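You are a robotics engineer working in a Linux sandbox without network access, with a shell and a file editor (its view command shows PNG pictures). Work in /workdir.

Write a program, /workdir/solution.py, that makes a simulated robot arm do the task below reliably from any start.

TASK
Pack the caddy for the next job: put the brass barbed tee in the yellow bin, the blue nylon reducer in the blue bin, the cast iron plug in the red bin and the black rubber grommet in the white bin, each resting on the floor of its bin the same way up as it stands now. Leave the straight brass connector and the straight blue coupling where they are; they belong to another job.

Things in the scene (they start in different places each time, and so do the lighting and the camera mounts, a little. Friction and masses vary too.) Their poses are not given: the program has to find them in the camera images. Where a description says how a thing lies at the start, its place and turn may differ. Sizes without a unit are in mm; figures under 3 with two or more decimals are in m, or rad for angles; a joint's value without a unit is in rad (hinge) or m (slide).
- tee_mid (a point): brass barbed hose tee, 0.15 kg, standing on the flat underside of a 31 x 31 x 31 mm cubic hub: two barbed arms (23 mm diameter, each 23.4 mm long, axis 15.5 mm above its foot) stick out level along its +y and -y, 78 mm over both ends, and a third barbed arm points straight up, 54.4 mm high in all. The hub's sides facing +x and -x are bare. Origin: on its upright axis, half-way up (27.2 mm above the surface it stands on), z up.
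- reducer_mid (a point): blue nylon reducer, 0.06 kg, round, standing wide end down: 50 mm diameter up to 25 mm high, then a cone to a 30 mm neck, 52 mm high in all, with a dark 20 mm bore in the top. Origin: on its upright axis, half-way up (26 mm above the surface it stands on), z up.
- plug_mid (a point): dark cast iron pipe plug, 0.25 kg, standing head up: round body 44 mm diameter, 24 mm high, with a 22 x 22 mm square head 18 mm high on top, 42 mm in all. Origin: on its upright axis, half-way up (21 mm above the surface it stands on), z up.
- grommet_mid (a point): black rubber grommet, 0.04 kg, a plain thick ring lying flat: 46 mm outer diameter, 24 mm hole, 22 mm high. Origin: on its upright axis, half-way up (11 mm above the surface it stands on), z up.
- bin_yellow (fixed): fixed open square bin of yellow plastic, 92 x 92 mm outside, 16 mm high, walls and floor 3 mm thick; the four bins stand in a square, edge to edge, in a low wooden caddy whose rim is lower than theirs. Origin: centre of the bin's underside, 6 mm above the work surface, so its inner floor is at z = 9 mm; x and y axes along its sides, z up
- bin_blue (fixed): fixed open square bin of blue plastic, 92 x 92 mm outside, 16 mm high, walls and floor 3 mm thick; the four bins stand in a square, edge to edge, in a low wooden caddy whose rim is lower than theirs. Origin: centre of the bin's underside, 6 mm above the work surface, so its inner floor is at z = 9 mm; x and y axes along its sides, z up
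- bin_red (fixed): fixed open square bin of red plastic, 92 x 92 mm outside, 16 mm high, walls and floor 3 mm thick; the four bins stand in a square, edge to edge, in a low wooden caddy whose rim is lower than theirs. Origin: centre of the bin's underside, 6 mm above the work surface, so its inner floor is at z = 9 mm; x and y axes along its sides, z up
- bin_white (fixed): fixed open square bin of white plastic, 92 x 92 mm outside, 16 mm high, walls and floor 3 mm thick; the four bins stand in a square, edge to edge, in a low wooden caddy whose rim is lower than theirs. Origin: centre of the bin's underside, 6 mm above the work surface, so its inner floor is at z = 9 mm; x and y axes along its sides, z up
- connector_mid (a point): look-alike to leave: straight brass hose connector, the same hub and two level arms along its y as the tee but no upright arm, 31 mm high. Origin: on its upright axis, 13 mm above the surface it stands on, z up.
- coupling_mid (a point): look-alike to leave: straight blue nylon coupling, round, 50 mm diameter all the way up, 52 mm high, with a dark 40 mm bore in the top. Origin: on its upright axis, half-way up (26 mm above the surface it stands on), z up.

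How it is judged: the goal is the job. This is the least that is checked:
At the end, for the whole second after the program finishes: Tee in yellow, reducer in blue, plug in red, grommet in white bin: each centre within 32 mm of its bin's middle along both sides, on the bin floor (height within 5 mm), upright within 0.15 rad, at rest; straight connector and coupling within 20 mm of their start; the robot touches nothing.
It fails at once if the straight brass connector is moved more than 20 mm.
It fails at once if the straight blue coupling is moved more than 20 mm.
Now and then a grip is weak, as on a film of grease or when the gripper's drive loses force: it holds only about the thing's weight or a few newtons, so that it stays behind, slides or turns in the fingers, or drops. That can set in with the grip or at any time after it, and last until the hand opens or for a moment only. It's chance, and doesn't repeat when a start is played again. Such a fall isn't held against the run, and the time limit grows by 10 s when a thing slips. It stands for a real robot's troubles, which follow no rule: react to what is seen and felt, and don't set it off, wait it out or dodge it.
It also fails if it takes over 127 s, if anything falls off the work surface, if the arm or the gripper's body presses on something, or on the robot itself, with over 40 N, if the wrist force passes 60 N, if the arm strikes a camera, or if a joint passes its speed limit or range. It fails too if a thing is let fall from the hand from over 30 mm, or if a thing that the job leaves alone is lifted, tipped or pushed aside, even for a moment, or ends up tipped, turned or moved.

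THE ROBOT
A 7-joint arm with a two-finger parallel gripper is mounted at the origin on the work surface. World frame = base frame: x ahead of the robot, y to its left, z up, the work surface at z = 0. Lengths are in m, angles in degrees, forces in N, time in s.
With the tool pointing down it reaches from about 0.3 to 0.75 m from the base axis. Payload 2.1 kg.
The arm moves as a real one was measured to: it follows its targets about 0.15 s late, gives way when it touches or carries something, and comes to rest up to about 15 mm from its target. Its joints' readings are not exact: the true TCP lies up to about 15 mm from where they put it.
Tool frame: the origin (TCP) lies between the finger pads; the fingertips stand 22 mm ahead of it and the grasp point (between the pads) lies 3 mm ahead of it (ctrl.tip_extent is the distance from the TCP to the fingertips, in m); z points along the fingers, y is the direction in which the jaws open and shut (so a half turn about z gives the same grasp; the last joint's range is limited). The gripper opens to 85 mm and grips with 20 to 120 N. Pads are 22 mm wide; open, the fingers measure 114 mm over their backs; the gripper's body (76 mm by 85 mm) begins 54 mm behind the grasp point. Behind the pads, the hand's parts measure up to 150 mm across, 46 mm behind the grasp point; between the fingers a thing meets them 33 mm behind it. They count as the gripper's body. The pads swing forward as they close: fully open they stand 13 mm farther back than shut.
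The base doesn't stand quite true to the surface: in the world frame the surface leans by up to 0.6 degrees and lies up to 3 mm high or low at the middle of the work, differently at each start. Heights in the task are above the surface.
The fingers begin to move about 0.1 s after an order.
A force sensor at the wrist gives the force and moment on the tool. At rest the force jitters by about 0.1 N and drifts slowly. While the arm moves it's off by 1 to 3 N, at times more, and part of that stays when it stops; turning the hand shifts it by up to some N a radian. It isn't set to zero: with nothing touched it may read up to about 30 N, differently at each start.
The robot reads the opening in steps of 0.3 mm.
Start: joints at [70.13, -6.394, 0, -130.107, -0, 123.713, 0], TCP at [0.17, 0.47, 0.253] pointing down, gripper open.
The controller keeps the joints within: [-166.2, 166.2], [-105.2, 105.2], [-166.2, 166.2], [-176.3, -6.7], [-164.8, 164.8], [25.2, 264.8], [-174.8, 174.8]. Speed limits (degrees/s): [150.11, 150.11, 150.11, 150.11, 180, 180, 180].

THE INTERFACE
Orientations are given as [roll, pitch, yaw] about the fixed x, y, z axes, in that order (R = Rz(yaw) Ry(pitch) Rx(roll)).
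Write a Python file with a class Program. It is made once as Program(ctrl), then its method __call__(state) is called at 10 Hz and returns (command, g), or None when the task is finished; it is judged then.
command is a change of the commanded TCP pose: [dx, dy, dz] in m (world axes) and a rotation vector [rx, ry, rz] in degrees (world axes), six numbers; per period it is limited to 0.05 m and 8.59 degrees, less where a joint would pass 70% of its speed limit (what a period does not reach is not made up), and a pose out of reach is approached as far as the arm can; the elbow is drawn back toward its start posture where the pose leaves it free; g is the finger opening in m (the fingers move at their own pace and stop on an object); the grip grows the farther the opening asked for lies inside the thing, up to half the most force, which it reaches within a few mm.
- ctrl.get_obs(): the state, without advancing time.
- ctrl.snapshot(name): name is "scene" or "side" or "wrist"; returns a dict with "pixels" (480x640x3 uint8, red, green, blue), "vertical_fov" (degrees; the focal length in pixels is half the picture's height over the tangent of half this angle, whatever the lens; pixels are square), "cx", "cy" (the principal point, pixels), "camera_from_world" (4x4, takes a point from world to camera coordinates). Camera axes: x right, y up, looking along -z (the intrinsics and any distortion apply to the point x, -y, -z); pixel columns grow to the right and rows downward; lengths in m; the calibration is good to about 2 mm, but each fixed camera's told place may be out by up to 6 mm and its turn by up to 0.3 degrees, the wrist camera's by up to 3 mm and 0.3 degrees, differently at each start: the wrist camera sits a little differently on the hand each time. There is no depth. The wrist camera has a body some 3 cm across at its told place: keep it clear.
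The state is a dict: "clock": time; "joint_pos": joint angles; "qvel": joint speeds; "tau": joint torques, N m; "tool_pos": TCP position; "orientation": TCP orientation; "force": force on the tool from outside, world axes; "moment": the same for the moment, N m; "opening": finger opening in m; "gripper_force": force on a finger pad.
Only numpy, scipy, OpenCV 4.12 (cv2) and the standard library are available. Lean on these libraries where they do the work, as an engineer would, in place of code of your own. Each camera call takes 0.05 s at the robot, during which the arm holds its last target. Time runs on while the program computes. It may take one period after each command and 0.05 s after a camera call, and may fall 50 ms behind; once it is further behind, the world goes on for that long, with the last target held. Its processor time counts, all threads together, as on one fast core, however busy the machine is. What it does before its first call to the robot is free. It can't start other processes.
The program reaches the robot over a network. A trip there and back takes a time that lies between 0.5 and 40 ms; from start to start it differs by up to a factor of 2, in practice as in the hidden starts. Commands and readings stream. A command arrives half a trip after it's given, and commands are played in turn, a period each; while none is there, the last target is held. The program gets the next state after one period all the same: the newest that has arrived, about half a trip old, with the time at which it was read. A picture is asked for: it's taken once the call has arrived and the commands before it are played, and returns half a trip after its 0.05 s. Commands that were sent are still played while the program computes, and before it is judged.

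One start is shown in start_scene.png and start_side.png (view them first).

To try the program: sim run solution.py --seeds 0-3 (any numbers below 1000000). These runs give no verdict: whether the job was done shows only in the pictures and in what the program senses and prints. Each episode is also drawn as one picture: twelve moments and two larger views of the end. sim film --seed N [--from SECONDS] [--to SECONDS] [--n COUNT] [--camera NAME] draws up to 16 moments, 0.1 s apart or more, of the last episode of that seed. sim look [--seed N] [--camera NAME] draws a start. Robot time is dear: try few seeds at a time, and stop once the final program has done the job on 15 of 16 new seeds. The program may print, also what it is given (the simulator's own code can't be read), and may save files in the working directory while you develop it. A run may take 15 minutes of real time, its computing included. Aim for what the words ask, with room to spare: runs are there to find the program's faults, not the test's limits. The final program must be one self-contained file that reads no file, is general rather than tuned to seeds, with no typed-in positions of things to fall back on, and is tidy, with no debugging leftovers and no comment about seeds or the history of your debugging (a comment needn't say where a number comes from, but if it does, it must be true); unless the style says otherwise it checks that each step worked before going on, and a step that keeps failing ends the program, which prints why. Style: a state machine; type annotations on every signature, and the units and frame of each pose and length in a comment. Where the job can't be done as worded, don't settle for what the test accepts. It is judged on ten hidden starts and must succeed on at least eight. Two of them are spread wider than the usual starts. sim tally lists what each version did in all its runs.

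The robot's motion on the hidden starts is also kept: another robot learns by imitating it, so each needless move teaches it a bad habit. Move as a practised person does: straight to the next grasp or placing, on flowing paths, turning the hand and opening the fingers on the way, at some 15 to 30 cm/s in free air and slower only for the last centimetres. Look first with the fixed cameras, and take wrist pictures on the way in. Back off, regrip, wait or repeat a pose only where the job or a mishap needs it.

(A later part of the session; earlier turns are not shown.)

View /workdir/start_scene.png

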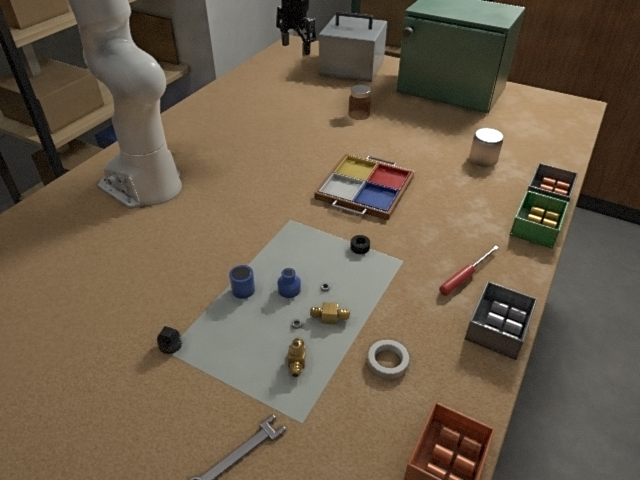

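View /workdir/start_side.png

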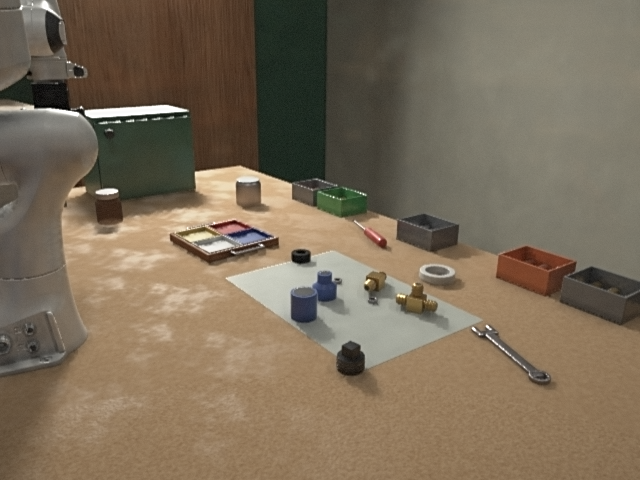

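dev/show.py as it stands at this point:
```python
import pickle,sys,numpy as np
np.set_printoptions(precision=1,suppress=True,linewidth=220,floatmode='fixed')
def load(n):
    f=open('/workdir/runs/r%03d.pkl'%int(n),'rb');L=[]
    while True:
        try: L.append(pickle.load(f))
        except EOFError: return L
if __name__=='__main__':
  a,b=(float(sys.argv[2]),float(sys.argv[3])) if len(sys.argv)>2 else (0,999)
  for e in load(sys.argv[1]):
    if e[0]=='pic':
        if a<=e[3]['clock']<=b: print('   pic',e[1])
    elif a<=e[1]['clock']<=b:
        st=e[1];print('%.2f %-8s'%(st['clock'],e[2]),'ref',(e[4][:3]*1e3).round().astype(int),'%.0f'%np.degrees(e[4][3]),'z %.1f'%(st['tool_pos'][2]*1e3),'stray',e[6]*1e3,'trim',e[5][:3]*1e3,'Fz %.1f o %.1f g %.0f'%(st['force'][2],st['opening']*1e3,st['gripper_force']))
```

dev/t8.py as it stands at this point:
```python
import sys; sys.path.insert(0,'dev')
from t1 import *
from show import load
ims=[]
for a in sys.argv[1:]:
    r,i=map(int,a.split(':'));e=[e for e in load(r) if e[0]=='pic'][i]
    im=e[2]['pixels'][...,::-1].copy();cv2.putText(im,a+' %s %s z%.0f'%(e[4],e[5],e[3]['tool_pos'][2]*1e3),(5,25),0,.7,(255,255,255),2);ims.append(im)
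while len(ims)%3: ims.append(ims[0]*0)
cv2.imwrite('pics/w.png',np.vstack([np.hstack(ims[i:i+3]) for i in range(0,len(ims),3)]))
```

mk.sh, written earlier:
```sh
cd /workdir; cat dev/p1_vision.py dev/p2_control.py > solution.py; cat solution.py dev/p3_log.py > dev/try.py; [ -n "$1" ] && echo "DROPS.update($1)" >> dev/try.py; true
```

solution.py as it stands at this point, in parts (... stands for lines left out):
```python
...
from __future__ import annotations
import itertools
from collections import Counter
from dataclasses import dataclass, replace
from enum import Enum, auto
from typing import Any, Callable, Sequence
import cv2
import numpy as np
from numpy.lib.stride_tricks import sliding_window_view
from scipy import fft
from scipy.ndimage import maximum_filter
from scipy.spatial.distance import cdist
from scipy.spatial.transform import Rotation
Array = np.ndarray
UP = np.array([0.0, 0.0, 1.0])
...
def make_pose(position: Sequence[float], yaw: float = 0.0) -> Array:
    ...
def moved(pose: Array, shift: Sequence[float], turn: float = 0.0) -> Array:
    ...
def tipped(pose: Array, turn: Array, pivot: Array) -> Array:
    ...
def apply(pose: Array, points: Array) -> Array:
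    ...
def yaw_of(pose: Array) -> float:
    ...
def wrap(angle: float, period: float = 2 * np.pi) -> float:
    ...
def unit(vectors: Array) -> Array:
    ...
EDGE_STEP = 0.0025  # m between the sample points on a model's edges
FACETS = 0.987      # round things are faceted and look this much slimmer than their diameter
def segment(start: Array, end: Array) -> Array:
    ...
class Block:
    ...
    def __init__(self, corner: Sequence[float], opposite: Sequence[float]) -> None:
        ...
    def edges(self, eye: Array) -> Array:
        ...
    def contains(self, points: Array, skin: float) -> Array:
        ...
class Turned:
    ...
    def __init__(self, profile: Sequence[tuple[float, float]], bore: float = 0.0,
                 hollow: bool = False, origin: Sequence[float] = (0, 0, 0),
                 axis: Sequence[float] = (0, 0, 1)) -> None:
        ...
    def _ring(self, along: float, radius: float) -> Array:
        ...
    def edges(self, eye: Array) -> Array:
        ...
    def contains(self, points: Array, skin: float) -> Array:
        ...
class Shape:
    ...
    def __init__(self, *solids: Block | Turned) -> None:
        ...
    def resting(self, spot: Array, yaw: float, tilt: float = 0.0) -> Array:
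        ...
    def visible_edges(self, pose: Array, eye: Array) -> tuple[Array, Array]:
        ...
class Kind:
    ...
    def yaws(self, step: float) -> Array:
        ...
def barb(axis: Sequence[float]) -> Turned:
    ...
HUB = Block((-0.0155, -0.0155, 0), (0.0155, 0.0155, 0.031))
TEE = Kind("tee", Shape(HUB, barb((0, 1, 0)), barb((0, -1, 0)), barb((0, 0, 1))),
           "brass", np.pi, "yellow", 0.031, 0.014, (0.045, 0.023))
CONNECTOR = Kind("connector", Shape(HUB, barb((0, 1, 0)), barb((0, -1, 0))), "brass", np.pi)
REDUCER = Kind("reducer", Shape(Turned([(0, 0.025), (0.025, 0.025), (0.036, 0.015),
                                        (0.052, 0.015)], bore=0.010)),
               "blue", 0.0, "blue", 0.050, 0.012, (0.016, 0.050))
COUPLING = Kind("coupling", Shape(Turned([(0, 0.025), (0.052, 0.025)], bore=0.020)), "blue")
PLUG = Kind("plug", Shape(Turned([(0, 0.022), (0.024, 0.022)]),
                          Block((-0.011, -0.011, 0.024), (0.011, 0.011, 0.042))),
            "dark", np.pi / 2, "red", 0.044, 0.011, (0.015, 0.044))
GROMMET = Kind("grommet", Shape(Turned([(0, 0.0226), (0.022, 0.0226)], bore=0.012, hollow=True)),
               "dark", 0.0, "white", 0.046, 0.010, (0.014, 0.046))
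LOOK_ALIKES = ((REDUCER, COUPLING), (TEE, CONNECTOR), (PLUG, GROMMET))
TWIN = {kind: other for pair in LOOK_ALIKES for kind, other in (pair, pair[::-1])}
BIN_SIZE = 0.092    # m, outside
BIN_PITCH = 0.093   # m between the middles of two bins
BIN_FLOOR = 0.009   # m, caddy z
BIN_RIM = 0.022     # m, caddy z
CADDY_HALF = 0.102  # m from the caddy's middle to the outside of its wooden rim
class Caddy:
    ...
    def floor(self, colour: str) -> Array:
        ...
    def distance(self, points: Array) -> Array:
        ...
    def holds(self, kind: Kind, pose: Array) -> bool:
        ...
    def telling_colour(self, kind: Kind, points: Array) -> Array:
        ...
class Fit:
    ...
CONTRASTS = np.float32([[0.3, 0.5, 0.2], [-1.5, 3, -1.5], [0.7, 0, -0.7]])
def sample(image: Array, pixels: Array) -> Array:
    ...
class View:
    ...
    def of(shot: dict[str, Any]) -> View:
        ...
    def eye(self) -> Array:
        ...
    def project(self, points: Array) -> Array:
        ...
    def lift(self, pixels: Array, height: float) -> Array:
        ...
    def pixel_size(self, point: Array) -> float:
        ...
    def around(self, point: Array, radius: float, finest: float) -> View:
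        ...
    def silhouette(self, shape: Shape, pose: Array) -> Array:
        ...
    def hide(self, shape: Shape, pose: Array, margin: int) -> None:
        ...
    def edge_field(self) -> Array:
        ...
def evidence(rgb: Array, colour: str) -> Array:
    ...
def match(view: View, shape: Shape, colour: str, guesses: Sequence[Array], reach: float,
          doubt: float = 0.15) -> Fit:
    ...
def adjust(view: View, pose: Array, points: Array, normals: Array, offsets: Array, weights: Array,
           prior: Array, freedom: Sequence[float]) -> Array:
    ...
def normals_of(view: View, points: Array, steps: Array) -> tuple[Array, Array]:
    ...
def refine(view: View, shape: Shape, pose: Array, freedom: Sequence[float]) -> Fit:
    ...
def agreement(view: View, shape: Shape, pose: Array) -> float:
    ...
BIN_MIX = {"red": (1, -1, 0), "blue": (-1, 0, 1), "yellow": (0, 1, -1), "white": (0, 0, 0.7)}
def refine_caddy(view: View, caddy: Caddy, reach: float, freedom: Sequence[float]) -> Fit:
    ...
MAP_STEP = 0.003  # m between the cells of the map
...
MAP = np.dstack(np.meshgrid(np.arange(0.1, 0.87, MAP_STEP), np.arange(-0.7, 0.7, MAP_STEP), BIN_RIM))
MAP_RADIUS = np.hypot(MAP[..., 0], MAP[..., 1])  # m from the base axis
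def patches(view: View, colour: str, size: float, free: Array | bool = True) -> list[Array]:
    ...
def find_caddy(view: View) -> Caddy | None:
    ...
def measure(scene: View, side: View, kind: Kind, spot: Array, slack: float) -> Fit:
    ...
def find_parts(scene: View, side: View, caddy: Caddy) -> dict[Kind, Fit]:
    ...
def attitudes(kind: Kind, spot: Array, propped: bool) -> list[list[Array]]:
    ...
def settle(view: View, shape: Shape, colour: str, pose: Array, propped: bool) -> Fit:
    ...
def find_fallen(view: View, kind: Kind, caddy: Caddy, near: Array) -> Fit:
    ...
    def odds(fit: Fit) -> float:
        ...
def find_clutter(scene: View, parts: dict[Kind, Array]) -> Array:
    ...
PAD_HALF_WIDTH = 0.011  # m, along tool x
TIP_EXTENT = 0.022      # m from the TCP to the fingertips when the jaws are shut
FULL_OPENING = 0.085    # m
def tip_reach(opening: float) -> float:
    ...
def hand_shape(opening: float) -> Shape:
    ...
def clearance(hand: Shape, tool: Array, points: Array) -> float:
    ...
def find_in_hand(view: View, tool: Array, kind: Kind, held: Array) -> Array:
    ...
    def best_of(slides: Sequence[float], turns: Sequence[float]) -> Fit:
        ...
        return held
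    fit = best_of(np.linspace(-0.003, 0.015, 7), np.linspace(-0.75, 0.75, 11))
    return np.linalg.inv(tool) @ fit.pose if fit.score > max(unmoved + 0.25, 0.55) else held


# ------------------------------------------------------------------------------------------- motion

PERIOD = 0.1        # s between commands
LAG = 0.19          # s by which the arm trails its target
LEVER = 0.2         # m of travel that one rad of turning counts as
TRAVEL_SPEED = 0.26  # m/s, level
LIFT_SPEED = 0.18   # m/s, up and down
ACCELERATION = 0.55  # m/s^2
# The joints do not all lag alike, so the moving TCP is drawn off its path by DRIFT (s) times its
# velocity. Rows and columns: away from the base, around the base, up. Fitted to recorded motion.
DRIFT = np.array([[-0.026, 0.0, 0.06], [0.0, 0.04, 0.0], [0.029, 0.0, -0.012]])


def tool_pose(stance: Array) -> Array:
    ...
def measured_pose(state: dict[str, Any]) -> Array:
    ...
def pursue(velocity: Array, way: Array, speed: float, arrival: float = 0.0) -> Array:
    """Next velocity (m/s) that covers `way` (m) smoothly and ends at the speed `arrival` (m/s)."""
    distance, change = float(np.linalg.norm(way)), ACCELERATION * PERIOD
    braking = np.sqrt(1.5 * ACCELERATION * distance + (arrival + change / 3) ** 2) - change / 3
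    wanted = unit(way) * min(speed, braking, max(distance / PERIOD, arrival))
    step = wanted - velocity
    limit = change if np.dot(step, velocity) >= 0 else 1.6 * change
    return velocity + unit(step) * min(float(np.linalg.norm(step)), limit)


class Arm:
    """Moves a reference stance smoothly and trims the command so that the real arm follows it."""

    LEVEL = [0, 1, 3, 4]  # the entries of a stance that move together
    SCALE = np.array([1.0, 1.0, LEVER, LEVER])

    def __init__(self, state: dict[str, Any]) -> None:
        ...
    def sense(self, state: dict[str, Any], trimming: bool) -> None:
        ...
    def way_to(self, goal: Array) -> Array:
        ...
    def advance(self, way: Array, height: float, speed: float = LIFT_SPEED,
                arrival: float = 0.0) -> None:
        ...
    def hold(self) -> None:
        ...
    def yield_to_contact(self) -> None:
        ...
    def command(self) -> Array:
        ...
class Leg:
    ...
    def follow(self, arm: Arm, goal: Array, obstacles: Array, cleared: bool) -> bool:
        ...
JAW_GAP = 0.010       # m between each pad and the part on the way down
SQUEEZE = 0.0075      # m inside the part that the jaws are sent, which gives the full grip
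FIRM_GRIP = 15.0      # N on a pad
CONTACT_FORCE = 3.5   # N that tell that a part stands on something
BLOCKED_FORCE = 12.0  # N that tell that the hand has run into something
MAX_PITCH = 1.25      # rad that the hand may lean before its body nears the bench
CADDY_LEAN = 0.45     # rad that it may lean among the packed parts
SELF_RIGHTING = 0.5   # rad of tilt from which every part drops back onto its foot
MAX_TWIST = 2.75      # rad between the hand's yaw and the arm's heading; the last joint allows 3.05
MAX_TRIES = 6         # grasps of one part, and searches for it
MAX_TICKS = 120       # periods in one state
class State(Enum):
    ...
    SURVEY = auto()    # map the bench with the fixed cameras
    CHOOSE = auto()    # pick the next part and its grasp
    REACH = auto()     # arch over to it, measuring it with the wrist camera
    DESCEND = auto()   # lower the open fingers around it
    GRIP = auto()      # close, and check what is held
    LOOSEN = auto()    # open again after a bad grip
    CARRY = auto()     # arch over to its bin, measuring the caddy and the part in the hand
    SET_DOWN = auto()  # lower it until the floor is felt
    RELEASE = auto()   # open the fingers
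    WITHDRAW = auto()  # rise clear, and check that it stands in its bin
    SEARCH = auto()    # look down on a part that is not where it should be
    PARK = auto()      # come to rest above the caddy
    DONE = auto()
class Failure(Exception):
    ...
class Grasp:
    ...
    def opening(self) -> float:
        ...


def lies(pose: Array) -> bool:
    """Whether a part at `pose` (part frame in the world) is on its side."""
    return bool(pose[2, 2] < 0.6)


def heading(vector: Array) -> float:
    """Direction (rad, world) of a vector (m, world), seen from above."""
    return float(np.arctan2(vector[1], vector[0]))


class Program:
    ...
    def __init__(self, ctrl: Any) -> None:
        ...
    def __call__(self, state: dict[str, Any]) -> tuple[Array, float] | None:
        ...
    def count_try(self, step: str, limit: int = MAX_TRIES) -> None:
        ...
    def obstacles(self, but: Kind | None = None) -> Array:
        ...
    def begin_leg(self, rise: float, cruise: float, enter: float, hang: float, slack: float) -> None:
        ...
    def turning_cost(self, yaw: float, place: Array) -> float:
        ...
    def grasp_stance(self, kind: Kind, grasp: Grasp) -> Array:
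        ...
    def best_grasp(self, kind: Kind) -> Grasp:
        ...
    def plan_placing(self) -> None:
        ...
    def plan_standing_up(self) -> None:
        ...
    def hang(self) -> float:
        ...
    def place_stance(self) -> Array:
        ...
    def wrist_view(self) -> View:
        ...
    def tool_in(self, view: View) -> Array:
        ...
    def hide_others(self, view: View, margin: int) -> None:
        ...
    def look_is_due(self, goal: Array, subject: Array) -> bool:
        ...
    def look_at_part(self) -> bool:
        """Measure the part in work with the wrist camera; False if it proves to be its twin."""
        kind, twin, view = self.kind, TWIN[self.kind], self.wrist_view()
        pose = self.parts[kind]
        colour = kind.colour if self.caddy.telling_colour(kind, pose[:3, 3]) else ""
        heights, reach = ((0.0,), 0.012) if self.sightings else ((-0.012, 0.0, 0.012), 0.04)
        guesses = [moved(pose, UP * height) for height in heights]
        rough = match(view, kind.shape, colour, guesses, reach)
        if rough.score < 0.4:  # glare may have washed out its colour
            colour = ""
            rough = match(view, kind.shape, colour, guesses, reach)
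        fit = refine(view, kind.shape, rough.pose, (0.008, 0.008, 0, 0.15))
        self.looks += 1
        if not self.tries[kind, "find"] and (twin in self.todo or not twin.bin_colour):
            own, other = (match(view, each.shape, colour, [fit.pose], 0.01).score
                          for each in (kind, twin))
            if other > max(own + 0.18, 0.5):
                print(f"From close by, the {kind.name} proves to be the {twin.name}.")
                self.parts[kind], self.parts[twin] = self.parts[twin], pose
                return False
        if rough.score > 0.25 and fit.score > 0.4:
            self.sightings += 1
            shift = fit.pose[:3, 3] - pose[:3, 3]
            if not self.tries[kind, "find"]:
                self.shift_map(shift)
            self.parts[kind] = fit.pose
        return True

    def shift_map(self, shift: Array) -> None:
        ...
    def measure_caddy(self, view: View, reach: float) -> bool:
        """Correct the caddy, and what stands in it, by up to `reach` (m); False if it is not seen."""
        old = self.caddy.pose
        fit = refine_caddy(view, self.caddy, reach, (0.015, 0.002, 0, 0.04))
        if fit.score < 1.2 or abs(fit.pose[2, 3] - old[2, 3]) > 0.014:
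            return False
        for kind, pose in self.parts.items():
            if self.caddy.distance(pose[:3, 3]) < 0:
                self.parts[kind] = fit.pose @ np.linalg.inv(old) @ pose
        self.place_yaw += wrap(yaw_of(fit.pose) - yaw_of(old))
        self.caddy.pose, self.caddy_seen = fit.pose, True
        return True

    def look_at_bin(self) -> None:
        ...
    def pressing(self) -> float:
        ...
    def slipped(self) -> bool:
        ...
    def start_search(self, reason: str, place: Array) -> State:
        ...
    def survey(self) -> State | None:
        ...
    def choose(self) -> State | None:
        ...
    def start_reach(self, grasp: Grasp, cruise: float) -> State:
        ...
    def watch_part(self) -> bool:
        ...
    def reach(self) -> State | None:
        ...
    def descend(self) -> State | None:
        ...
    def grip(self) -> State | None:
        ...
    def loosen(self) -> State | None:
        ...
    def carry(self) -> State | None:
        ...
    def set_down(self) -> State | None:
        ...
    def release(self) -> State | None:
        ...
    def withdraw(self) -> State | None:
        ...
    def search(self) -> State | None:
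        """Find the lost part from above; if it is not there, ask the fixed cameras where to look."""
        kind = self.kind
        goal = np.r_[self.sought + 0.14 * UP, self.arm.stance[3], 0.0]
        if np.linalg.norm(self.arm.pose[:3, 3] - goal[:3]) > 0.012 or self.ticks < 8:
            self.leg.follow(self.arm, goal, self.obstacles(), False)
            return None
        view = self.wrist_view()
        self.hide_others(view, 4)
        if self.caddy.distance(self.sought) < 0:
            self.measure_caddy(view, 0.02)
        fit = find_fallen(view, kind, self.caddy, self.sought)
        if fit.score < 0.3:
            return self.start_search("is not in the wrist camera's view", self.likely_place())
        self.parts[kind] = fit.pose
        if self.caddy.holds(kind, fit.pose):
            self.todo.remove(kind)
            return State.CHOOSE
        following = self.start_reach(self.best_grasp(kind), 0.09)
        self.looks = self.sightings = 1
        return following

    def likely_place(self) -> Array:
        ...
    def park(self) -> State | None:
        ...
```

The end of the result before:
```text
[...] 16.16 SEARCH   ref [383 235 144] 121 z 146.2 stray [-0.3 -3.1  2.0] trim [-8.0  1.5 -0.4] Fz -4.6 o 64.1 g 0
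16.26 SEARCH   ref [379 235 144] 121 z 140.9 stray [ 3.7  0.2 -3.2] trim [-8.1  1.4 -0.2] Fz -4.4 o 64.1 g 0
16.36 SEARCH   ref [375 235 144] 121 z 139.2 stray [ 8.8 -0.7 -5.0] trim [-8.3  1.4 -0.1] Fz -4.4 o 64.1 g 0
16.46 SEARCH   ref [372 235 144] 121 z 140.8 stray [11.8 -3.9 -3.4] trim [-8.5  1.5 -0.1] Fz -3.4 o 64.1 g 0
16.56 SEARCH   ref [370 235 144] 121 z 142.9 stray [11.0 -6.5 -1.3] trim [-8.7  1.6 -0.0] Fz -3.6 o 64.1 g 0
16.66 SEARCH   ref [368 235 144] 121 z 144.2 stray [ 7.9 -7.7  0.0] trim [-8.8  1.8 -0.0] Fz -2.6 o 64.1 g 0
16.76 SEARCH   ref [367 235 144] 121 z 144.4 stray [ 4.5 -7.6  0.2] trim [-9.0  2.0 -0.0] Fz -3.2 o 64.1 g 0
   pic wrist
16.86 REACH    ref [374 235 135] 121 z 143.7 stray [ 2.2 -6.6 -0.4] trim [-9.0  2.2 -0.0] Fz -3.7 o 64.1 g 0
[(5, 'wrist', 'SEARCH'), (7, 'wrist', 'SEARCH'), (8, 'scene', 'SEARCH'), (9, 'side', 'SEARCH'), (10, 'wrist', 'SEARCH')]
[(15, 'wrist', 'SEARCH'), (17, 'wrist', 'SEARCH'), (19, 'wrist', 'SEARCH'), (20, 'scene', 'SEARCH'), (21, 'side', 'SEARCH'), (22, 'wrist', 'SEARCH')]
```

```bash
cd /workdir && python - <<'E'
import sys; sys.path.insert(0,'dev')
from show import *
lim=np.array([150.11]*4+[180]*3)
for n in (10,11):
  L=[e for e in load(n) if e[0]=='tick']
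  for e in L:
    q=np.abs(e[1]['qvel'])/lim
    if q.max()>.48: print(n,'%.1f'%e[1]['clock'],e[2],(q*100).round(),np.array(e[1]['joint_pos']).round(),e[4][3:]*57.3)
E
python dev/t8.py 11:15 11:17 11:16
```

View /workdir/pics/w.png

```text
10 11.4 CARRY [27.0 18.0 19.0 39.0 36.0 30.0 58.0] [  17.0   20.0    2.0 -116.0  -13.0  143.0 -137.0] [154.3  26.2]
10 11.5 CARRY [30.0 17.0 22.0 34.0 48.0 22.0 68.0] [  21.0   18.0   -1.0 -122.0  -21.0  148.0 -125.0] [150.9  30.8]
10 11.6 CARRY [29.0 15.0 20.0 25.0 52.0  9.0 71.0] [  26.0   15.0   -4.0 -126.0  -30.0  151.0 -113.0] [147.5  35.5]
10 11.7 CARRY [26.0 12.0 16.0 18.0 51.0  0.0 70.0] [  30.0   13.0   -7.0 -129.0  -39.0  151.0 -100.0] [144.0  40.1]
10 11.8 CARRY [24.0  9.0 10.0 15.0 48.0  4.0 70.0] [  34.0   12.0   -9.0 -132.0  -48.0  151.0  -88.0] [140.6  44.8]
10 11.9 CARRY [22.0  6.0  1.0 11.0 37.0 22.0 64.0] [  37.0   11.0   -9.0 -134.0  -56.0  149.0  -76.0] [137.2  49.4]
10 12.0 CARRY [24.0  2.0  2.0  7.0 22.0 31.0 53.0] [  41.0   10.0   -9.0 -135.0  -61.0  144.0  -65.0] [133.8  54.1]
11 34.3 CARRY [27.0 16.0 10.0 28.0 41.0  6.0 51.0] [  29.0   17.0   -6.0 -122.0   23.0  138.0   94.0] [-86.2  29.3]
11 34.4 CARRY [26.0 15.0  7.0 25.0 42.0  0.0 53.0] [  25.0   14.0   -5.0 -126.0   31.0  138.0   85.0] [-85.7  34.1]
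11 34.5 CARRY [23.0 13.0  4.0 22.0 39.0  0.0 51.0] [  21.0   12.0   -4.0 -129.0   38.0  138.0   76.0] [-85.3  38.8]
```

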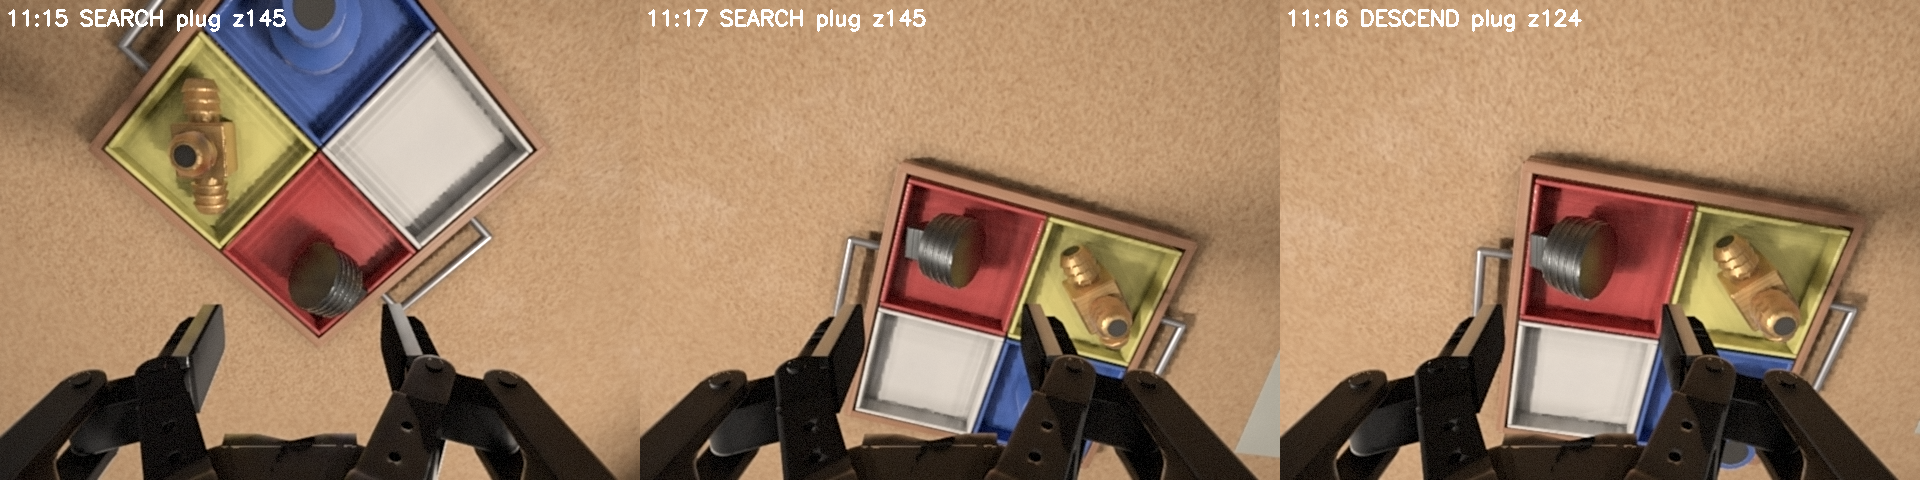

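```bash
cd /workdir && python - <<'E'
def sub(s,a,b):
    assert s.count(a)==1,(s.count(a),a); return s.replace(a,b)
s=open('dev/p2_control.py').read()
s=sub(s,"LEVER = 0.2         # m of travel that one rad of turning counts as\n","")
s=sub(s,"    SCALE = np.array([1.0, 1.0, LEVER, LEVER])\n","    SCALE = np.array([1.0, 1.0, 0.2, 0.4])  # m of travel that one m or rad of each counts as\n")
s=sub(s,'''PERIOD = 0.1        # s between commands
LAG = 0.19          # s by which the arm trails its target
TRAVEL_SPEED = 0.26  # m/s, level
LIFT_SPEED = 0.18   # m/s, up and down
''','''PERIOD = 0.1         # s between commands
LAG = 0.19           # s by which the arm trails its target
TRAVEL_SPEED = 0.26  # m/s, level
LIFT_SPEED = 0.18    # m/s, up and down
''')
s=sub(s,'''        if np.linalg.norm(self.arm.pose[:3, 3] - goal[:3]) > 0.012 or self.ticks < 8:
''','''        leaning = self.arm.pose[2, 2] > -np.cos(0.1)
        if np.linalg.norm(self.arm.pose[:3, 3] - goal[:3]) > 0.012 or leaning or self.ticks < 8:
''')
s=sub(s,'''        self.parts[kind] = fit.pose
        if self.caddy.holds(kind, fit.pose):
''','''        earlier, self.parts[kind] = self.parts.get(kind), fit.pose
        if lies(fit.pose) and self.looks < 3 and (earlier is None or differ(earlier, fit.pose)):
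            self.looks += 1  # it may still be rolling
            self.arm.hold()
            return None
        if self.caddy.holds(kind, fit.pose):
''')
s=sub(s,'''def heading(vector''','''def differ(pose: Array, other: Array) -> bool:
    """Whether two sightings of a part (part frames in the world) disagree in its place or axis."""
    axis, place = np.linalg.norm((pose - other)[:3, 2:], axis=0)
    return bool(axis > 0.3 or place > 0.008)


def heading(vector''')
open('dev/p2_control.py','w').write(s)
E
sh dev/mk.sh "dict(reducer=-0.06,grommet=-0.05)"; awk 'length>104{print FILENAME": "FNR": "length}' solution.py; python -m pyflakes solution.py 2>&1 | head; sim run dev/try.py --seeds 11-13 | grep -v "  part \|  caddy "
```

```text
solution.py: 1163: 106
solution.py: 1315: 106
seed 11: ran (40.23 s, 1.28 s of it while the program computed)
  peaks (forces smoothed over 0.04 s; joint_speed as a share of its limit): {'wrist_N': 11.32, 'joint_speed': 0.4}
  printed:
    log r013
    0.1 reducer yaw 50 room 47 lift 0 [431. -55.  -0.] tilt 0
      TEST DROP
    The reducer slipped from the fingers.
      fallen 0.75 [487. 112.  13.] tilt 2
    6.8 reducer yaw 36 room 13 lift 6 [487. 112.  13.] tilt 2
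      contact [-5.6 -1.5 -0.8] 6 N held [ 1.   0.  34.2]
      check [-0.8 -0.2  0.8] tilt 0.8 0.67 0.49
    11.3 grommet yaw 55 room 32 lift 0 [ 523. -130.   -4.] tilt 0
      TEST DROP
    The grommet slipped from the fingers.
      fallen 0.61 [554.   0.   2.] tilt 0
    16.4 grommet yaw 77 room 9 lift 0 [554.   0.   2.] tilt 0
      contact [-3.9 -1.8  0.2] 5 N held [ 1.3  0.  30.6]
      check [-0.7  0.8 -1.5] tilt 0.1 0.83 0.76
    21.5 plug yaw 5 room 1000 lift 0 [ 657. -291.   -3.] tilt 0
      contact [-1.5  0.5 -3.8] 4 N held [-0.6  0.  28.5]
      check [ 2.3 -0.2 -0.8] tilt 0.7 0.89 0.68
    29.1 tee yaw -141 room 9 lift 0 [ 512. -414.   -0.] tilt 0
      contact [ 0.2  0.  -5.5] 8 N held [ 1.4  0.  33.7]
      check [1.3 2.8 0.7] tilt 0.1 0.70 0.48
    All four parts stand in their bins.
seed 12: ran (52.38 s, 1.47 s of it while the program computed)
  peaks (forces smoothed over 0.04 s; joint_speed as a share of its limit): {'wrist_N': 11.5, 'joint_speed': 0.4}
  printed:
    log r012
    0.1 tee yaw 33 room 45 lift 0 [581.  31.  -0.] tilt 0
      contact [-1.8 -1.5 -3.5] 6 N held [ 0.7  0.  32.4]
      check [ 0.8 -2.6  1.5] tilt 1.6 0.70 0.53
    8.6 reducer yaw 38 room 1000 lift 0 [653. -65.   0.] tilt 0
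      TEST DROP
    The reducer slipped from the fingers.
      fallen 0.63 [527.  91.  36.] tilt 111
      fallen 0.64 [527.  90.  36.] tilt 111
    14.7 reducer yaw -31 room 1000 lift 0 [527.  90.  36.] tilt 111
      contact [ -1.1   0.3 -12.8] 7 N held [16.9  0.   3.3]
    The reducer had toppled and has been stood up.
      fallen 0.65 [541. 103.   5.] tilt 0
    24.7 reducer yaw -77 room 1000 lift 0 [541. 103.   5.] tilt 0
      contact [-0.9  0.5 -2.4] 5 N held [ 0.1  0.  30.3]
      check [-1.1  3.  -0. ] tilt 1.1 0.72 0.56
    29.9 grommet yaw -52 room 34 lift 0 [ 545. -260.    7.] tilt 0
      TEST DROP
    The grommet slipped from the fingers.
      fallen 0.67 [ 536. -109.    7.] tilt 0
    35.8 grommet yaw -72 room 1000 lift 0 [ 536. -109.    7.] tilt 0
      contact [-4.5 -3.2  1.2] 26 N held [ 0.2  0.  27.1]
      check [-5.6 -1.8  0.4] tilt 0.6 0.70 0.68
    41.1 plug yaw -52 room 1000 lift 0 [ 587. -343.    8.] tilt 0
      contact [ 0.7  0.6 -2.4] 5 N held [-1.8  0.  29.6]
      check [ 0.5  0.  -1.7] tilt 0.8 0.79 0.64
    All four parts stand in their bins.
seed 13: ran (54.48 s, 1.5 s of it while the program computed)
  peaks (forces smoothed over 0.04 s; joint_speed as a share of its limit): {'wrist_N': 12.71, 'joint_speed': 0.37}
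  printed:
    log r014
    0.1 tee yaw 90 room 68 lift 0 [462. -78.  -0.] tilt 0
      contact [-1.2 -1.8 -3.6] 7 N held [ 1.7  0.  32.3]
      check [ 1.3 -0.7 -0. ] tilt 0.8 0.57 0.46
    8.9 plug yaw 41 room 64 lift 0 [ 524. -266.    1.] tilt 0
      contact [-3.4 -0.7  2.4] 5 N held [ 1.3  0.  28.3]
      check [-1.   1.7  0.8] tilt 1.3 0.78 0.67
    16.6 grommet yaw 60 room 38 lift 0 [ 652. -304.    5.] tilt 0
      TEST DROP
    The grommet slipped from the fingers.
      fallen 0.64 [ 518. -100.    5.] tilt 0
    22.3 grommet yaw 49 room 57 lift 0 [ 518. -100.    5.] tilt 0
      contact [-1.6  0.  -0.6] 9 N held [ 0.9  0.  29.1]
      check [-1.2  2.   0.3] tilt 0.2 0.81 0.73
    27.3 reducer yaw 60 room 1000 lift 0 [ 390. -353.    4.] tilt 0
      TEST DROP
    The reducer slipped from the fingers.
      fallen 0.56 [ 402. -133.   32.] tilt 111
      fallen 0.56 [ 401. -133.   32.] tilt 111
    33.8 reducer yaw -5 room 1000 lift 0 [ 401. -133.   32.] tilt 111
      contact [ 1.2 -1.1  0.3] 6 N held [16.6  0.   1.8]
    The reducer had toppled and has been stood up.
      fallen 0.58 [ 392. -127.    2.] tilt 0
    43.5 reducer yaw 71 room 1000 lift 0 [ 392. -127.    2.] tilt 0
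    The reducer slipped from the fingers.
      fallen 0.61 [ 402. -128.    2.] tilt 0
    46.7 reducer yaw 64 room 1000 lift 0 [ 402. -128.    2.] tilt 0
      contact [-1.9 -0.2 -2.3] 18 N held [ 0.8  0.  30.3]
      check [ 2.2  1.9 -1.3] tilt 0.6 0.77 0.54
    All four parts stand in their bins.
seed 11 drawn, picture: /workdir/pics/film_32_11.png
seed 12 drawn, picture: /workdir/pics/film_32_12.png
seed 13 drawn, picture: /workdir/pics/film_32_13.png
3 run
```

View /workdir/pics/film_32_13.png

```bash
cd /workdir && python dev/show.py 12 0 8.8 | cut -c1-140; sed -n '1163p;1315p' solution.py; sim tally | tail -4
```

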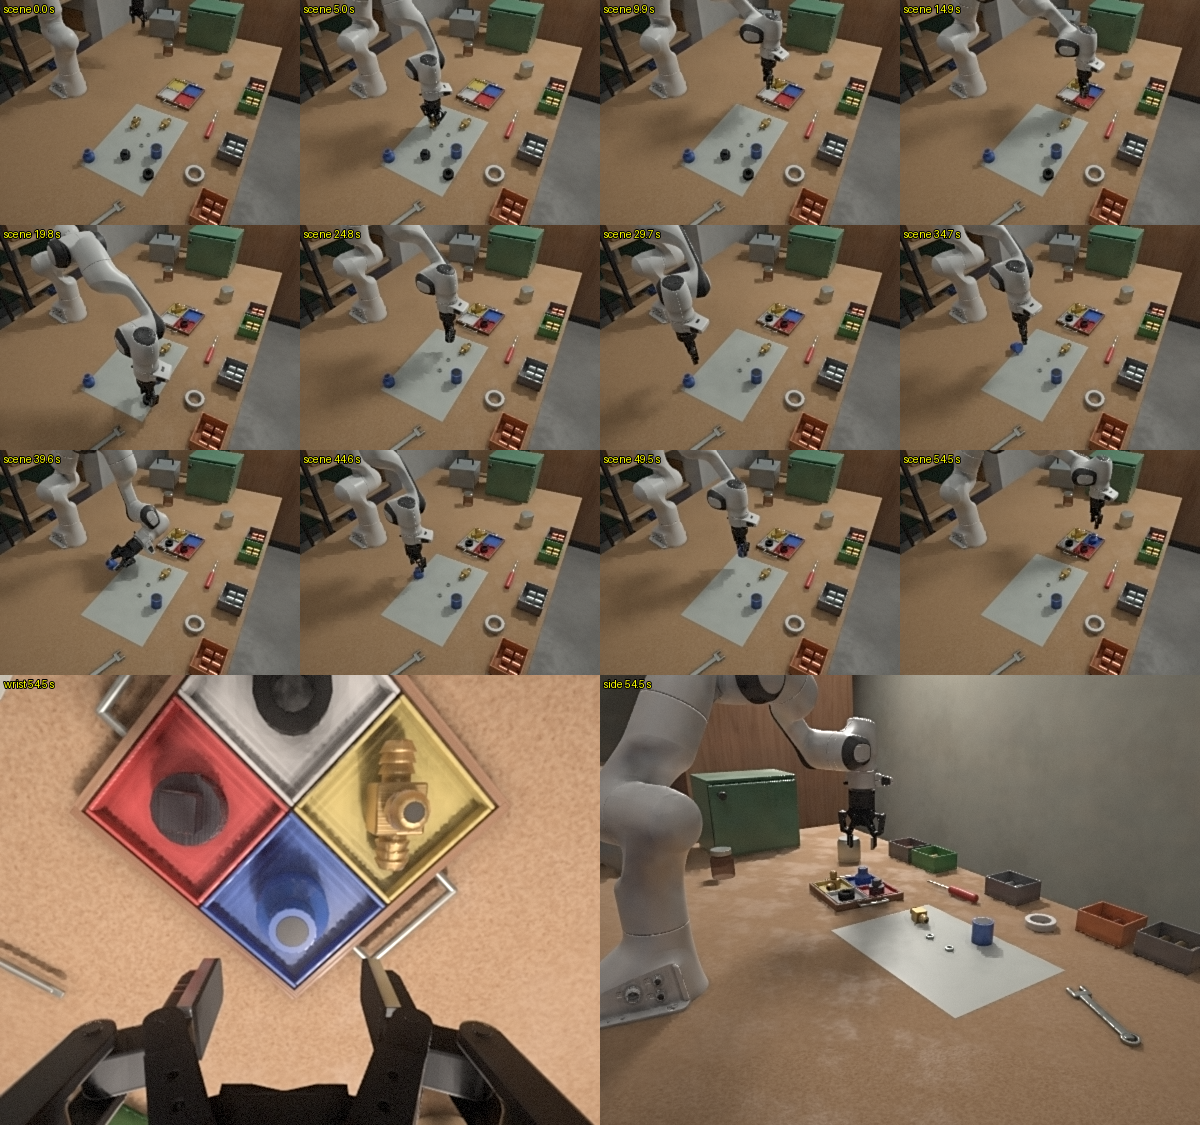

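```text
   pic scene
   pic side
0.07 REACH    ref [174 466 251] 70 z 251.0 stray [0.0 0.0 0.0] trim [-0.0 -0.0 -0.0] Fz -1.5 o 85.4 g 0
0.89 REACH    ref [181 458 251] 69 z 251.0 stray [ 0.0 -0.0  0.0] trim [-0.0 -0.0 -0.0] Fz -1.7 o 85.4 g 0
0.99 REACH    ref [192 447 250] 68 z 251.0 stray [-0.3  0.4  0.0] trim [ 0.2 -0.2 -0.0] Fz -1.8 o 76.6 g 0
1.09 REACH    ref [207 431 247] 67 z 250.6 stray [-2.5  3.6 -0.3] trim [ 0.8 -1.2  0.1] Fz -1.3 o 62.7 g 0
1.19 REACH    ref [224 412 242] 65 z 249.4 stray [-3.4  6.2 -1.5] trim [ 1.1 -1.7  0.2] Fz -2.1 o 51.2 g 0
1.29 REACH    ref [241 394 237] 64 z 247.7 stray [-2.8  6.8 -2.4] trim [ 1.2 -1.9  0.3] Fz -1.3 o 50.9 g 0
1.39 REACH    ref [259 375 232] 62 z 245.0 stray [-1.5  5.5 -1.5] trim [ 1.2 -2.1  0.4] Fz -1.5 o 50.9 g 0
1.49 REACH    ref [276 357 226] 60 z 240.9 stray [-0.8  3.8 -0.9] trim [ 1.2 -2.1  0.4] Fz -1.3 o 50.9 g 0
1.59 REACH    ref [293 338 221] 59 z 235.7 stray [ 0.2  2.7 -0.9] trim [ 1.2 -2.2  0.4] Fz -1.6 o 50.9 g 0
1.69 REACH    ref [311 320 215] 57 z 229.7 stray [ 0.5  2.4 -1.5] trim [ 1.2 -2.2  0.4] Fz -0.9 o 50.9 g 0
1.79 REACH    ref [328 301 210] 56 z 223.6 stray [ 0.5  2.8 -2.1] trim [ 1.2 -2.3  0.5] Fz -1.1 o 50.9 g 0
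1.89 REACH    ref [345 282 204] 54 z 217.7 stray [ 0.7  3.2 -2.5] trim [ 1.2 -2.3  0.5] Fz -1.9 o 50.9 g 0
1.99 REACH    ref [363 264 199] 52 z 212.5 stray [ 0.9  3.1 -2.2] trim [ 1.2 -2.4  0.5] Fz -2.2 o 50.9 g 0
2.09 REACH    ref [380 245 193] 51 z 208.3 stray [ 0.6  2.5 -0.9] trim [ 1.2 -2.4  0.6] Fz -0.6 o 50.9 g 0
2.19 REACH    ref [397 227 188] 49 z 204.2 stray [0.1 2.1 0.5] trim [ 1.2 -2.5  0.5] Fz -1.5 o 50.9 g 0
2.29 REACH    ref [415 208 182] 48 z 199.3 stray [-0.2  2.0  1.2] trim [ 1.2 -2.5  0.5] Fz -1.6 o 50.9 g 0
2.39 REACH    ref [432 190 177] 46 z 192.8 stray [-0.6  1.5  0.2] trim [ 1.2 -2.5  0.5] Fz -2.6 o 50.9 g 0
2.49 REACH    ref [450 171 171] 45 z 185.8 stray [-1.4  0.4 -1.3] trim [ 1.2 -2.5  0.5] Fz -2.1 o 50.9 g 0
2.59 REACH    ref [467 153 166] 43 z 180.0 stray [-1.2 -0.7 -1.5] trim [ 1.2 -2.5  0.6] Fz -1.3 o 50.9 g 0
2.69 REACH    ref [484 134 160] 41 z 175.2 stray [-0.5 -1.3 -0.8] trim [ 1.2 -2.5  0.6] Fz -2.4 o 50.9 g 0
2.79 REACH    ref [502 115 154] 40 z 170.3 stray [-0.2 -1.2 -0.2] trim [ 1.2 -2.5  0.6] Fz -2.6 o 50.9 g 0
2.89 REACH    ref [519  97 149] 38 z 164.9 stray [ 0.1 -1.1 -0.1] trim [ 1.2 -2.4  0.6] Fz -2.0 o 50.9 g 0
2.99 REACH    ref [536  79 143] 37 z 159.2 stray [ 0.3 -1.1 -0.2] trim [ 1.2 -2.4  0.6] Fz -1.3 o 50.9 g 0
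3.09 REACH    ref [551  63 135] 35 z 153.5 stray [ 0.5 -1.1 -0.4] trim [ 1.2 -2.4  0.6] Fz -1.5 o 50.9 g 0
   pic wrist
3.19 REACH    ref [563  49 125] 34 z 147.9 stray [ 0.8 -1.2 -0.4] trim [ 1.2 -2.4  0.6] Fz -1.0 o 50.9 g 0
3.37 REACH    ref [572  39 114] 33 z 136.3 stray [ 1.0 -1.7  0.2] trim [ 1.2 -2.3  0.6] Fz -1.9 o 50.9 g 0
3.47 REACH    ref [579  31 103] 32 z 129.0 stray [ 6.1 -6.0 -4.8] trim [ 0.6 -1.8  1.0] Fz -1.9 o 50.9 g 0
3.57 REACH    ref [583  27  94] 32 z 121.7 stray [ 2.2 -0.4 -2.3] trim [ 0.6 -1.8  1.1] Fz -0.8 o 50.9 g 0
3.67 DESCEND  ref [584  26  80] 32 z 112.5 stray [ 1.1 -1.5 -0.6] trim [ 0.5 -1.8  1.1] Fz -0.2 o 50.9 g 0
   pic wrist
3.77 DESCEND  ref [580  28  66] 32 z 101.6 stray [ 0.2 -4.5 -0.9] trim [ 0.5 -1.4  1.1] Fz -0.8 o 50.9 g 0
3.94 DESCEND  ref [579  28  52] 32 z 81.9 stray [ 0.6 -5.4 -0.0] trim [0.3 0.3 1.1] Fz -2.4 o 50.9 g 0
4.04 DESCEND  ref [579  28  42] 32 z 73.6 stray [ 1.2 -3.8 -4.9] trim [-0.2  1.2  1.9] Fz -0.9 o 50.9 g 0
4.14 DESCEND  ref [579  28  36] 32 z 64.3 stray [ 4.4 -2.1 -0.1] trim [-1.5  1.1  1.9] Fz -1.1 o 50.9 g 0
4.24 DESCEND  ref [579  28  35] 32 z 51.9 stray [3.5 0.5 1.1] trim [-2.3  0.5  1.8] Fz -1.7 o 50.9 g 0
4.34 GRIP     ref [579  28  35] 32 z 40.0 stray [ 1.4  0.7 -1.2] trim [-2.0  0.5  1.9] Fz -3.2 o 50.9 g 0
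4.44 GRIP     ref [579  28  35] 32 z 33.3 stray [-1.0 -0.3 -2.7] trim [-2.0  0.5  1.9] Fz -2.6 o 50.9 g 0
4.54 GRIP     ref [579  28  35] 32 z 31.7 stray [-1.4 -1.1 -3.5] trim [-2.0  0.5  1.9] Fz -1.7 o 41.4 g 0
4.64 CARRY    ref [579  28  44] 32 z 32.5 stray [-0.5 -0.7 -2.7] trim [-2.0  0.5  1.9] Fz -2.5 o 30.2 g 61
4.74 CARRY    ref [579  28  58] 32 z 33.1 stray [-0.3 -0.1 -2.1] trim [-1.8  0.6  2.9] Fz -2.8 o 30.2 g 61
4.84 CARRY    ref [579  33  73] 32 z 33.3 stray [-1.1  0.4 -2.8] trim [-1.4  0.4  3.8] Fz -3.9 o 30.2 g 61
4.94 CARRY    ref [578  44  84] 32 z 39.6 stray [-1.0  0.1 -5.8] trim [-1.1  0.4  4.5] Fz -5.0 o 30.2 g 61
5.04 CARRY    ref [576  60  90] 32 z 54.7 stray [ 1.8  0.5 -5.1] trim [-2.3  0.2  4.7] Fz -4.2 o 30.2 g 61
5.14 CARRY    ref [573  82  92] 33 z 73.4 stray [ 3.4 -0.9 -0.8] trim [-3.0  0.5  4.7] Fz -3.1 o 30.2 g 61
5.24 CARRY    ref [570 108  92] 33 z 88.7 stray [ 3.1 -1.8  4.3] trim [-3.1  0.6  4.5] Fz -2.0 o 30.2 g 61
5.34 CARRY    ref [567 134  92] 34 z 95.8 stray [ 1.5 -1.9  5.5] trim [-3.2  0.7  4.3] Fz -1.8 o 30.2 g 61
5.44 CARRY    ref [564 159  92] 34 z 95.6 stray [-0.1 -1.0  4.0] trim [-3.2  0.7  4.2] Fz -3.4 o 30.2 g 61
5.54 CARRY    ref [561 185  92] 34 z 93.9 stray [-2.0  0.5  2.4] trim [-3.1  0.7  4.2] Fz -3.5 o 30.2 g 61
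5.64 CARRY    ref [558 211  92] 35 z 93.4 stray [-2.8  2.5  1.8] trim [-3.1  0.7  4.1] Fz -5.2 o 30.2 g 61
5.74 CARRY    ref [555 237  92] 35 z 93.5 stray [-2.6  3.1  2.0] trim [-3.0  0.6  4.1] Fz -4.2 o 30.2 g 61
5.84 CARRY    ref [552 263  92] 36 z 93.8 stray [-2.2  2.6  2.2] trim [-3.0  0.6  4.1] Fz -2.6 o 30.2 g 61
5.94 CARRY    ref [549 288  92] 36 z 93.8 stray [-1.9  2.2  2.3] trim [-3.0  0.5  4.0] Fz -3.2 o 30.2 g 61
6.04 CARRY    ref [546 314  92] 37 z 93.7 stray [-1.8  2.4  2.1] trim [-2.9  0.5  4.0] Fz -3.7 o 30.2 g 61
6.14 CARRY    ref [544 336  89] 37 z 93.4 stray [-1.8  2.7  1.9] trim [-2.9  0.5  3.9] Fz -1.9 o 30.2 g 61
6.24 CARRY    ref [541 354  83] 37 z 93.3 stray [-1.9  3.0  1.7] trim [-2.9  0.4  3.9] Fz -2.4 o 30.2 g 61
   pic wrist
6.34 CARRY    ref [539 370  80] 38 z 92.7 stray [-1.8  3.0  1.4] trim [-2.8  0.3  3.9] Fz -2.9 o 30.2 g 61
6.52 CARRY    ref [537 381  76] 38 z 85.6 stray [-1.2  3.4  2.1] trim [-2.8  0.2  3.8] Fz -3.2 o 30.2 g 61
6.62 CARRY    ref [536 388  76] 38 z 80.0 stray [-0.5  7.2 -2.3] trim [-2.8 -0.6  4.1] Fz -3.6 o 30.2 g 61
6.72 SET_DOWN ref [535 391  71] 38 z 77.1 stray [ 1.0  0.6 -2.3] trim [-2.8 -0.6  4.3] Fz -2.1 o 30.2 g 61
   pic wrist
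6.82 SET_DOWN ref [537 392  61] 38 z 76.2 stray [-0.6  0.8 -0.1] trim [-2.8 -0.6  4.2] Fz -3.1 o 30.2 g 61
6.99 SET_DOWN ref [537 392  51] 38 z 74.4 stray [-3.6  4.4  2.8] trim [-1.8 -1.8  3.6] Fz -2.9 o 30.2 g 61
7.09 SET_DOWN ref [537 392  46] 38 z 70.4 stray [-2.7  4.6  0.7] trim [-1.0 -3.4  3.6] Fz -2.0 o 30.2 g 61
7.19 SET_DOWN ref [537 392  43] 38 z 62.0 stray [-3.2  2.9  2.3] trim [-0.3 -3.5  3.3] Fz -1.0 o 30.2 g 61
7.29 SET_DOWN ref [537 392  40] 38 z 50.9 stray [-3.9  0.7  0.7] trim [ 0.9 -3.1  3.3] Fz -3.6 o 30.2 g 61
7.39 SET_DOWN ref [537 392  37] 38 z 43.3 stray [-4.7 -2.0 -2.4] trim [ 2.3 -2.2  3.8] Fz -3.3 o 30.2 g 61
7.49 SET_DOWN ref [537 392  34] 38 z 41.0 stray [-4.7 -3.1 -1.7] trim [ 3.4 -1.3  4.2] Fz -3.2 o 30.2 g 61
7.59 SET_DOWN ref [537 392  31] 38 z 40.9 stray [-4.1 -2.9  1.2] trim [ 4.3 -0.7  3.5] Fz -2.3 o 30.2 g 61
7.69 SET_DOWN ref [537 392  28] 38 z 40.2 stray [-2.9 -2.2  3.5] trim [ 4.8 -0.3  2.3] Fz -2.6 o 30.2 g 61
7.79 RELEASE  ref [537 392  39] 38 z 39.5 stray [-1.8 -1.5  5.8] trim [ 5.0 -0.0  0.9] Fz 3.8 o 30.2 g 62
7.89 RELEASE  ref [537 392  39] 38 z 39.3 stray [-0.8 -0.9  8.6] trim [ 5.0 -0.0  0.9] Fz 5.6 o 30.2 g 62
7.99 WITHDRAW ref [537 392  44] 38 z 38.7 stray [-0.1 -0.5  9.7] trim [ 5.0 -0.0  0.9] Fz -1.8 o 39.7 g 0
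8.09 WITHDRAW ref [537 392  55] 38 z 38.6 stray [ 0.4 -0.1  0.1] trim [4.8 0.0 0.8] Fz -1.3 o 41.0 g 0
8.19 WITHDRAW ref [537 392  72] 38 z 38.9 stray [ 0.7  0.1 -0.1] trim [ 4.6 -0.0  0.9] Fz -2.0 o 41.0 g 0
8.29 WITHDRAW ref [537 392  90] 38 z 42.3 stray [ 1.9  0.9 -2.8] trim [ 3.9 -0.5  1.7] Fz -2.9 o 41.0 g 0
8.39 WITHDRAW ref [537 392 106] 38 z 53.3 stray [ 5.4  3.4 -3.4] trim [ 1.7 -1.9  1.9] Fz -3.0 o 41.0 g 0
8.49 WITHDRAW ref [537 392 119] 38 z 71.2 stray [ 7.3  5.0 -2.1] trim [-0.5 -3.5  2.0] Fz -2.7 o 41.0 g 0
   pic wrist
8.59 REACH    ref [539 384 129] 38 z 92.8 stray [5.9 4.3 1.6] trim [-1.4 -4.2  1.9] Fz -2.4 o 41.0 g 0
8.77 REACH    ref [542 370 135] 38 z 122.8 stray [0.9 0.8 6.0] trim [-1.3 -4.1  1.6] Fz -0.1 o 41.0 g 0
        return self.looks == 0 and distance < 0.09 and turn < 0.7 and 70 < column < 570 and 40 < row < 290
        if abs(error[2]) < 0.008 and np.linalg.norm(error[:2]) < 0.004 + 0.0002 * max(self.ticks - 12, 0):
version 6, dev/try.py: 2 runs, on seeds 9-10; peak wrist force 25 N, highest fall 48 mm, largest shift of a thing to be left alone 0 mm
version 7, dev/try.py: 2 runs, on seeds 9-10; peak wrist force 13 N, highest fall 35 mm, largest shift of a thing to be left alone 0 mm
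version 8, dev/try.py: 3 runs, on seeds 11-13; peak wrist force 13 N, highest fall 50 mm, largest shift of a thing to be left alone 8 mm
The program as it stands hasn't run.
```

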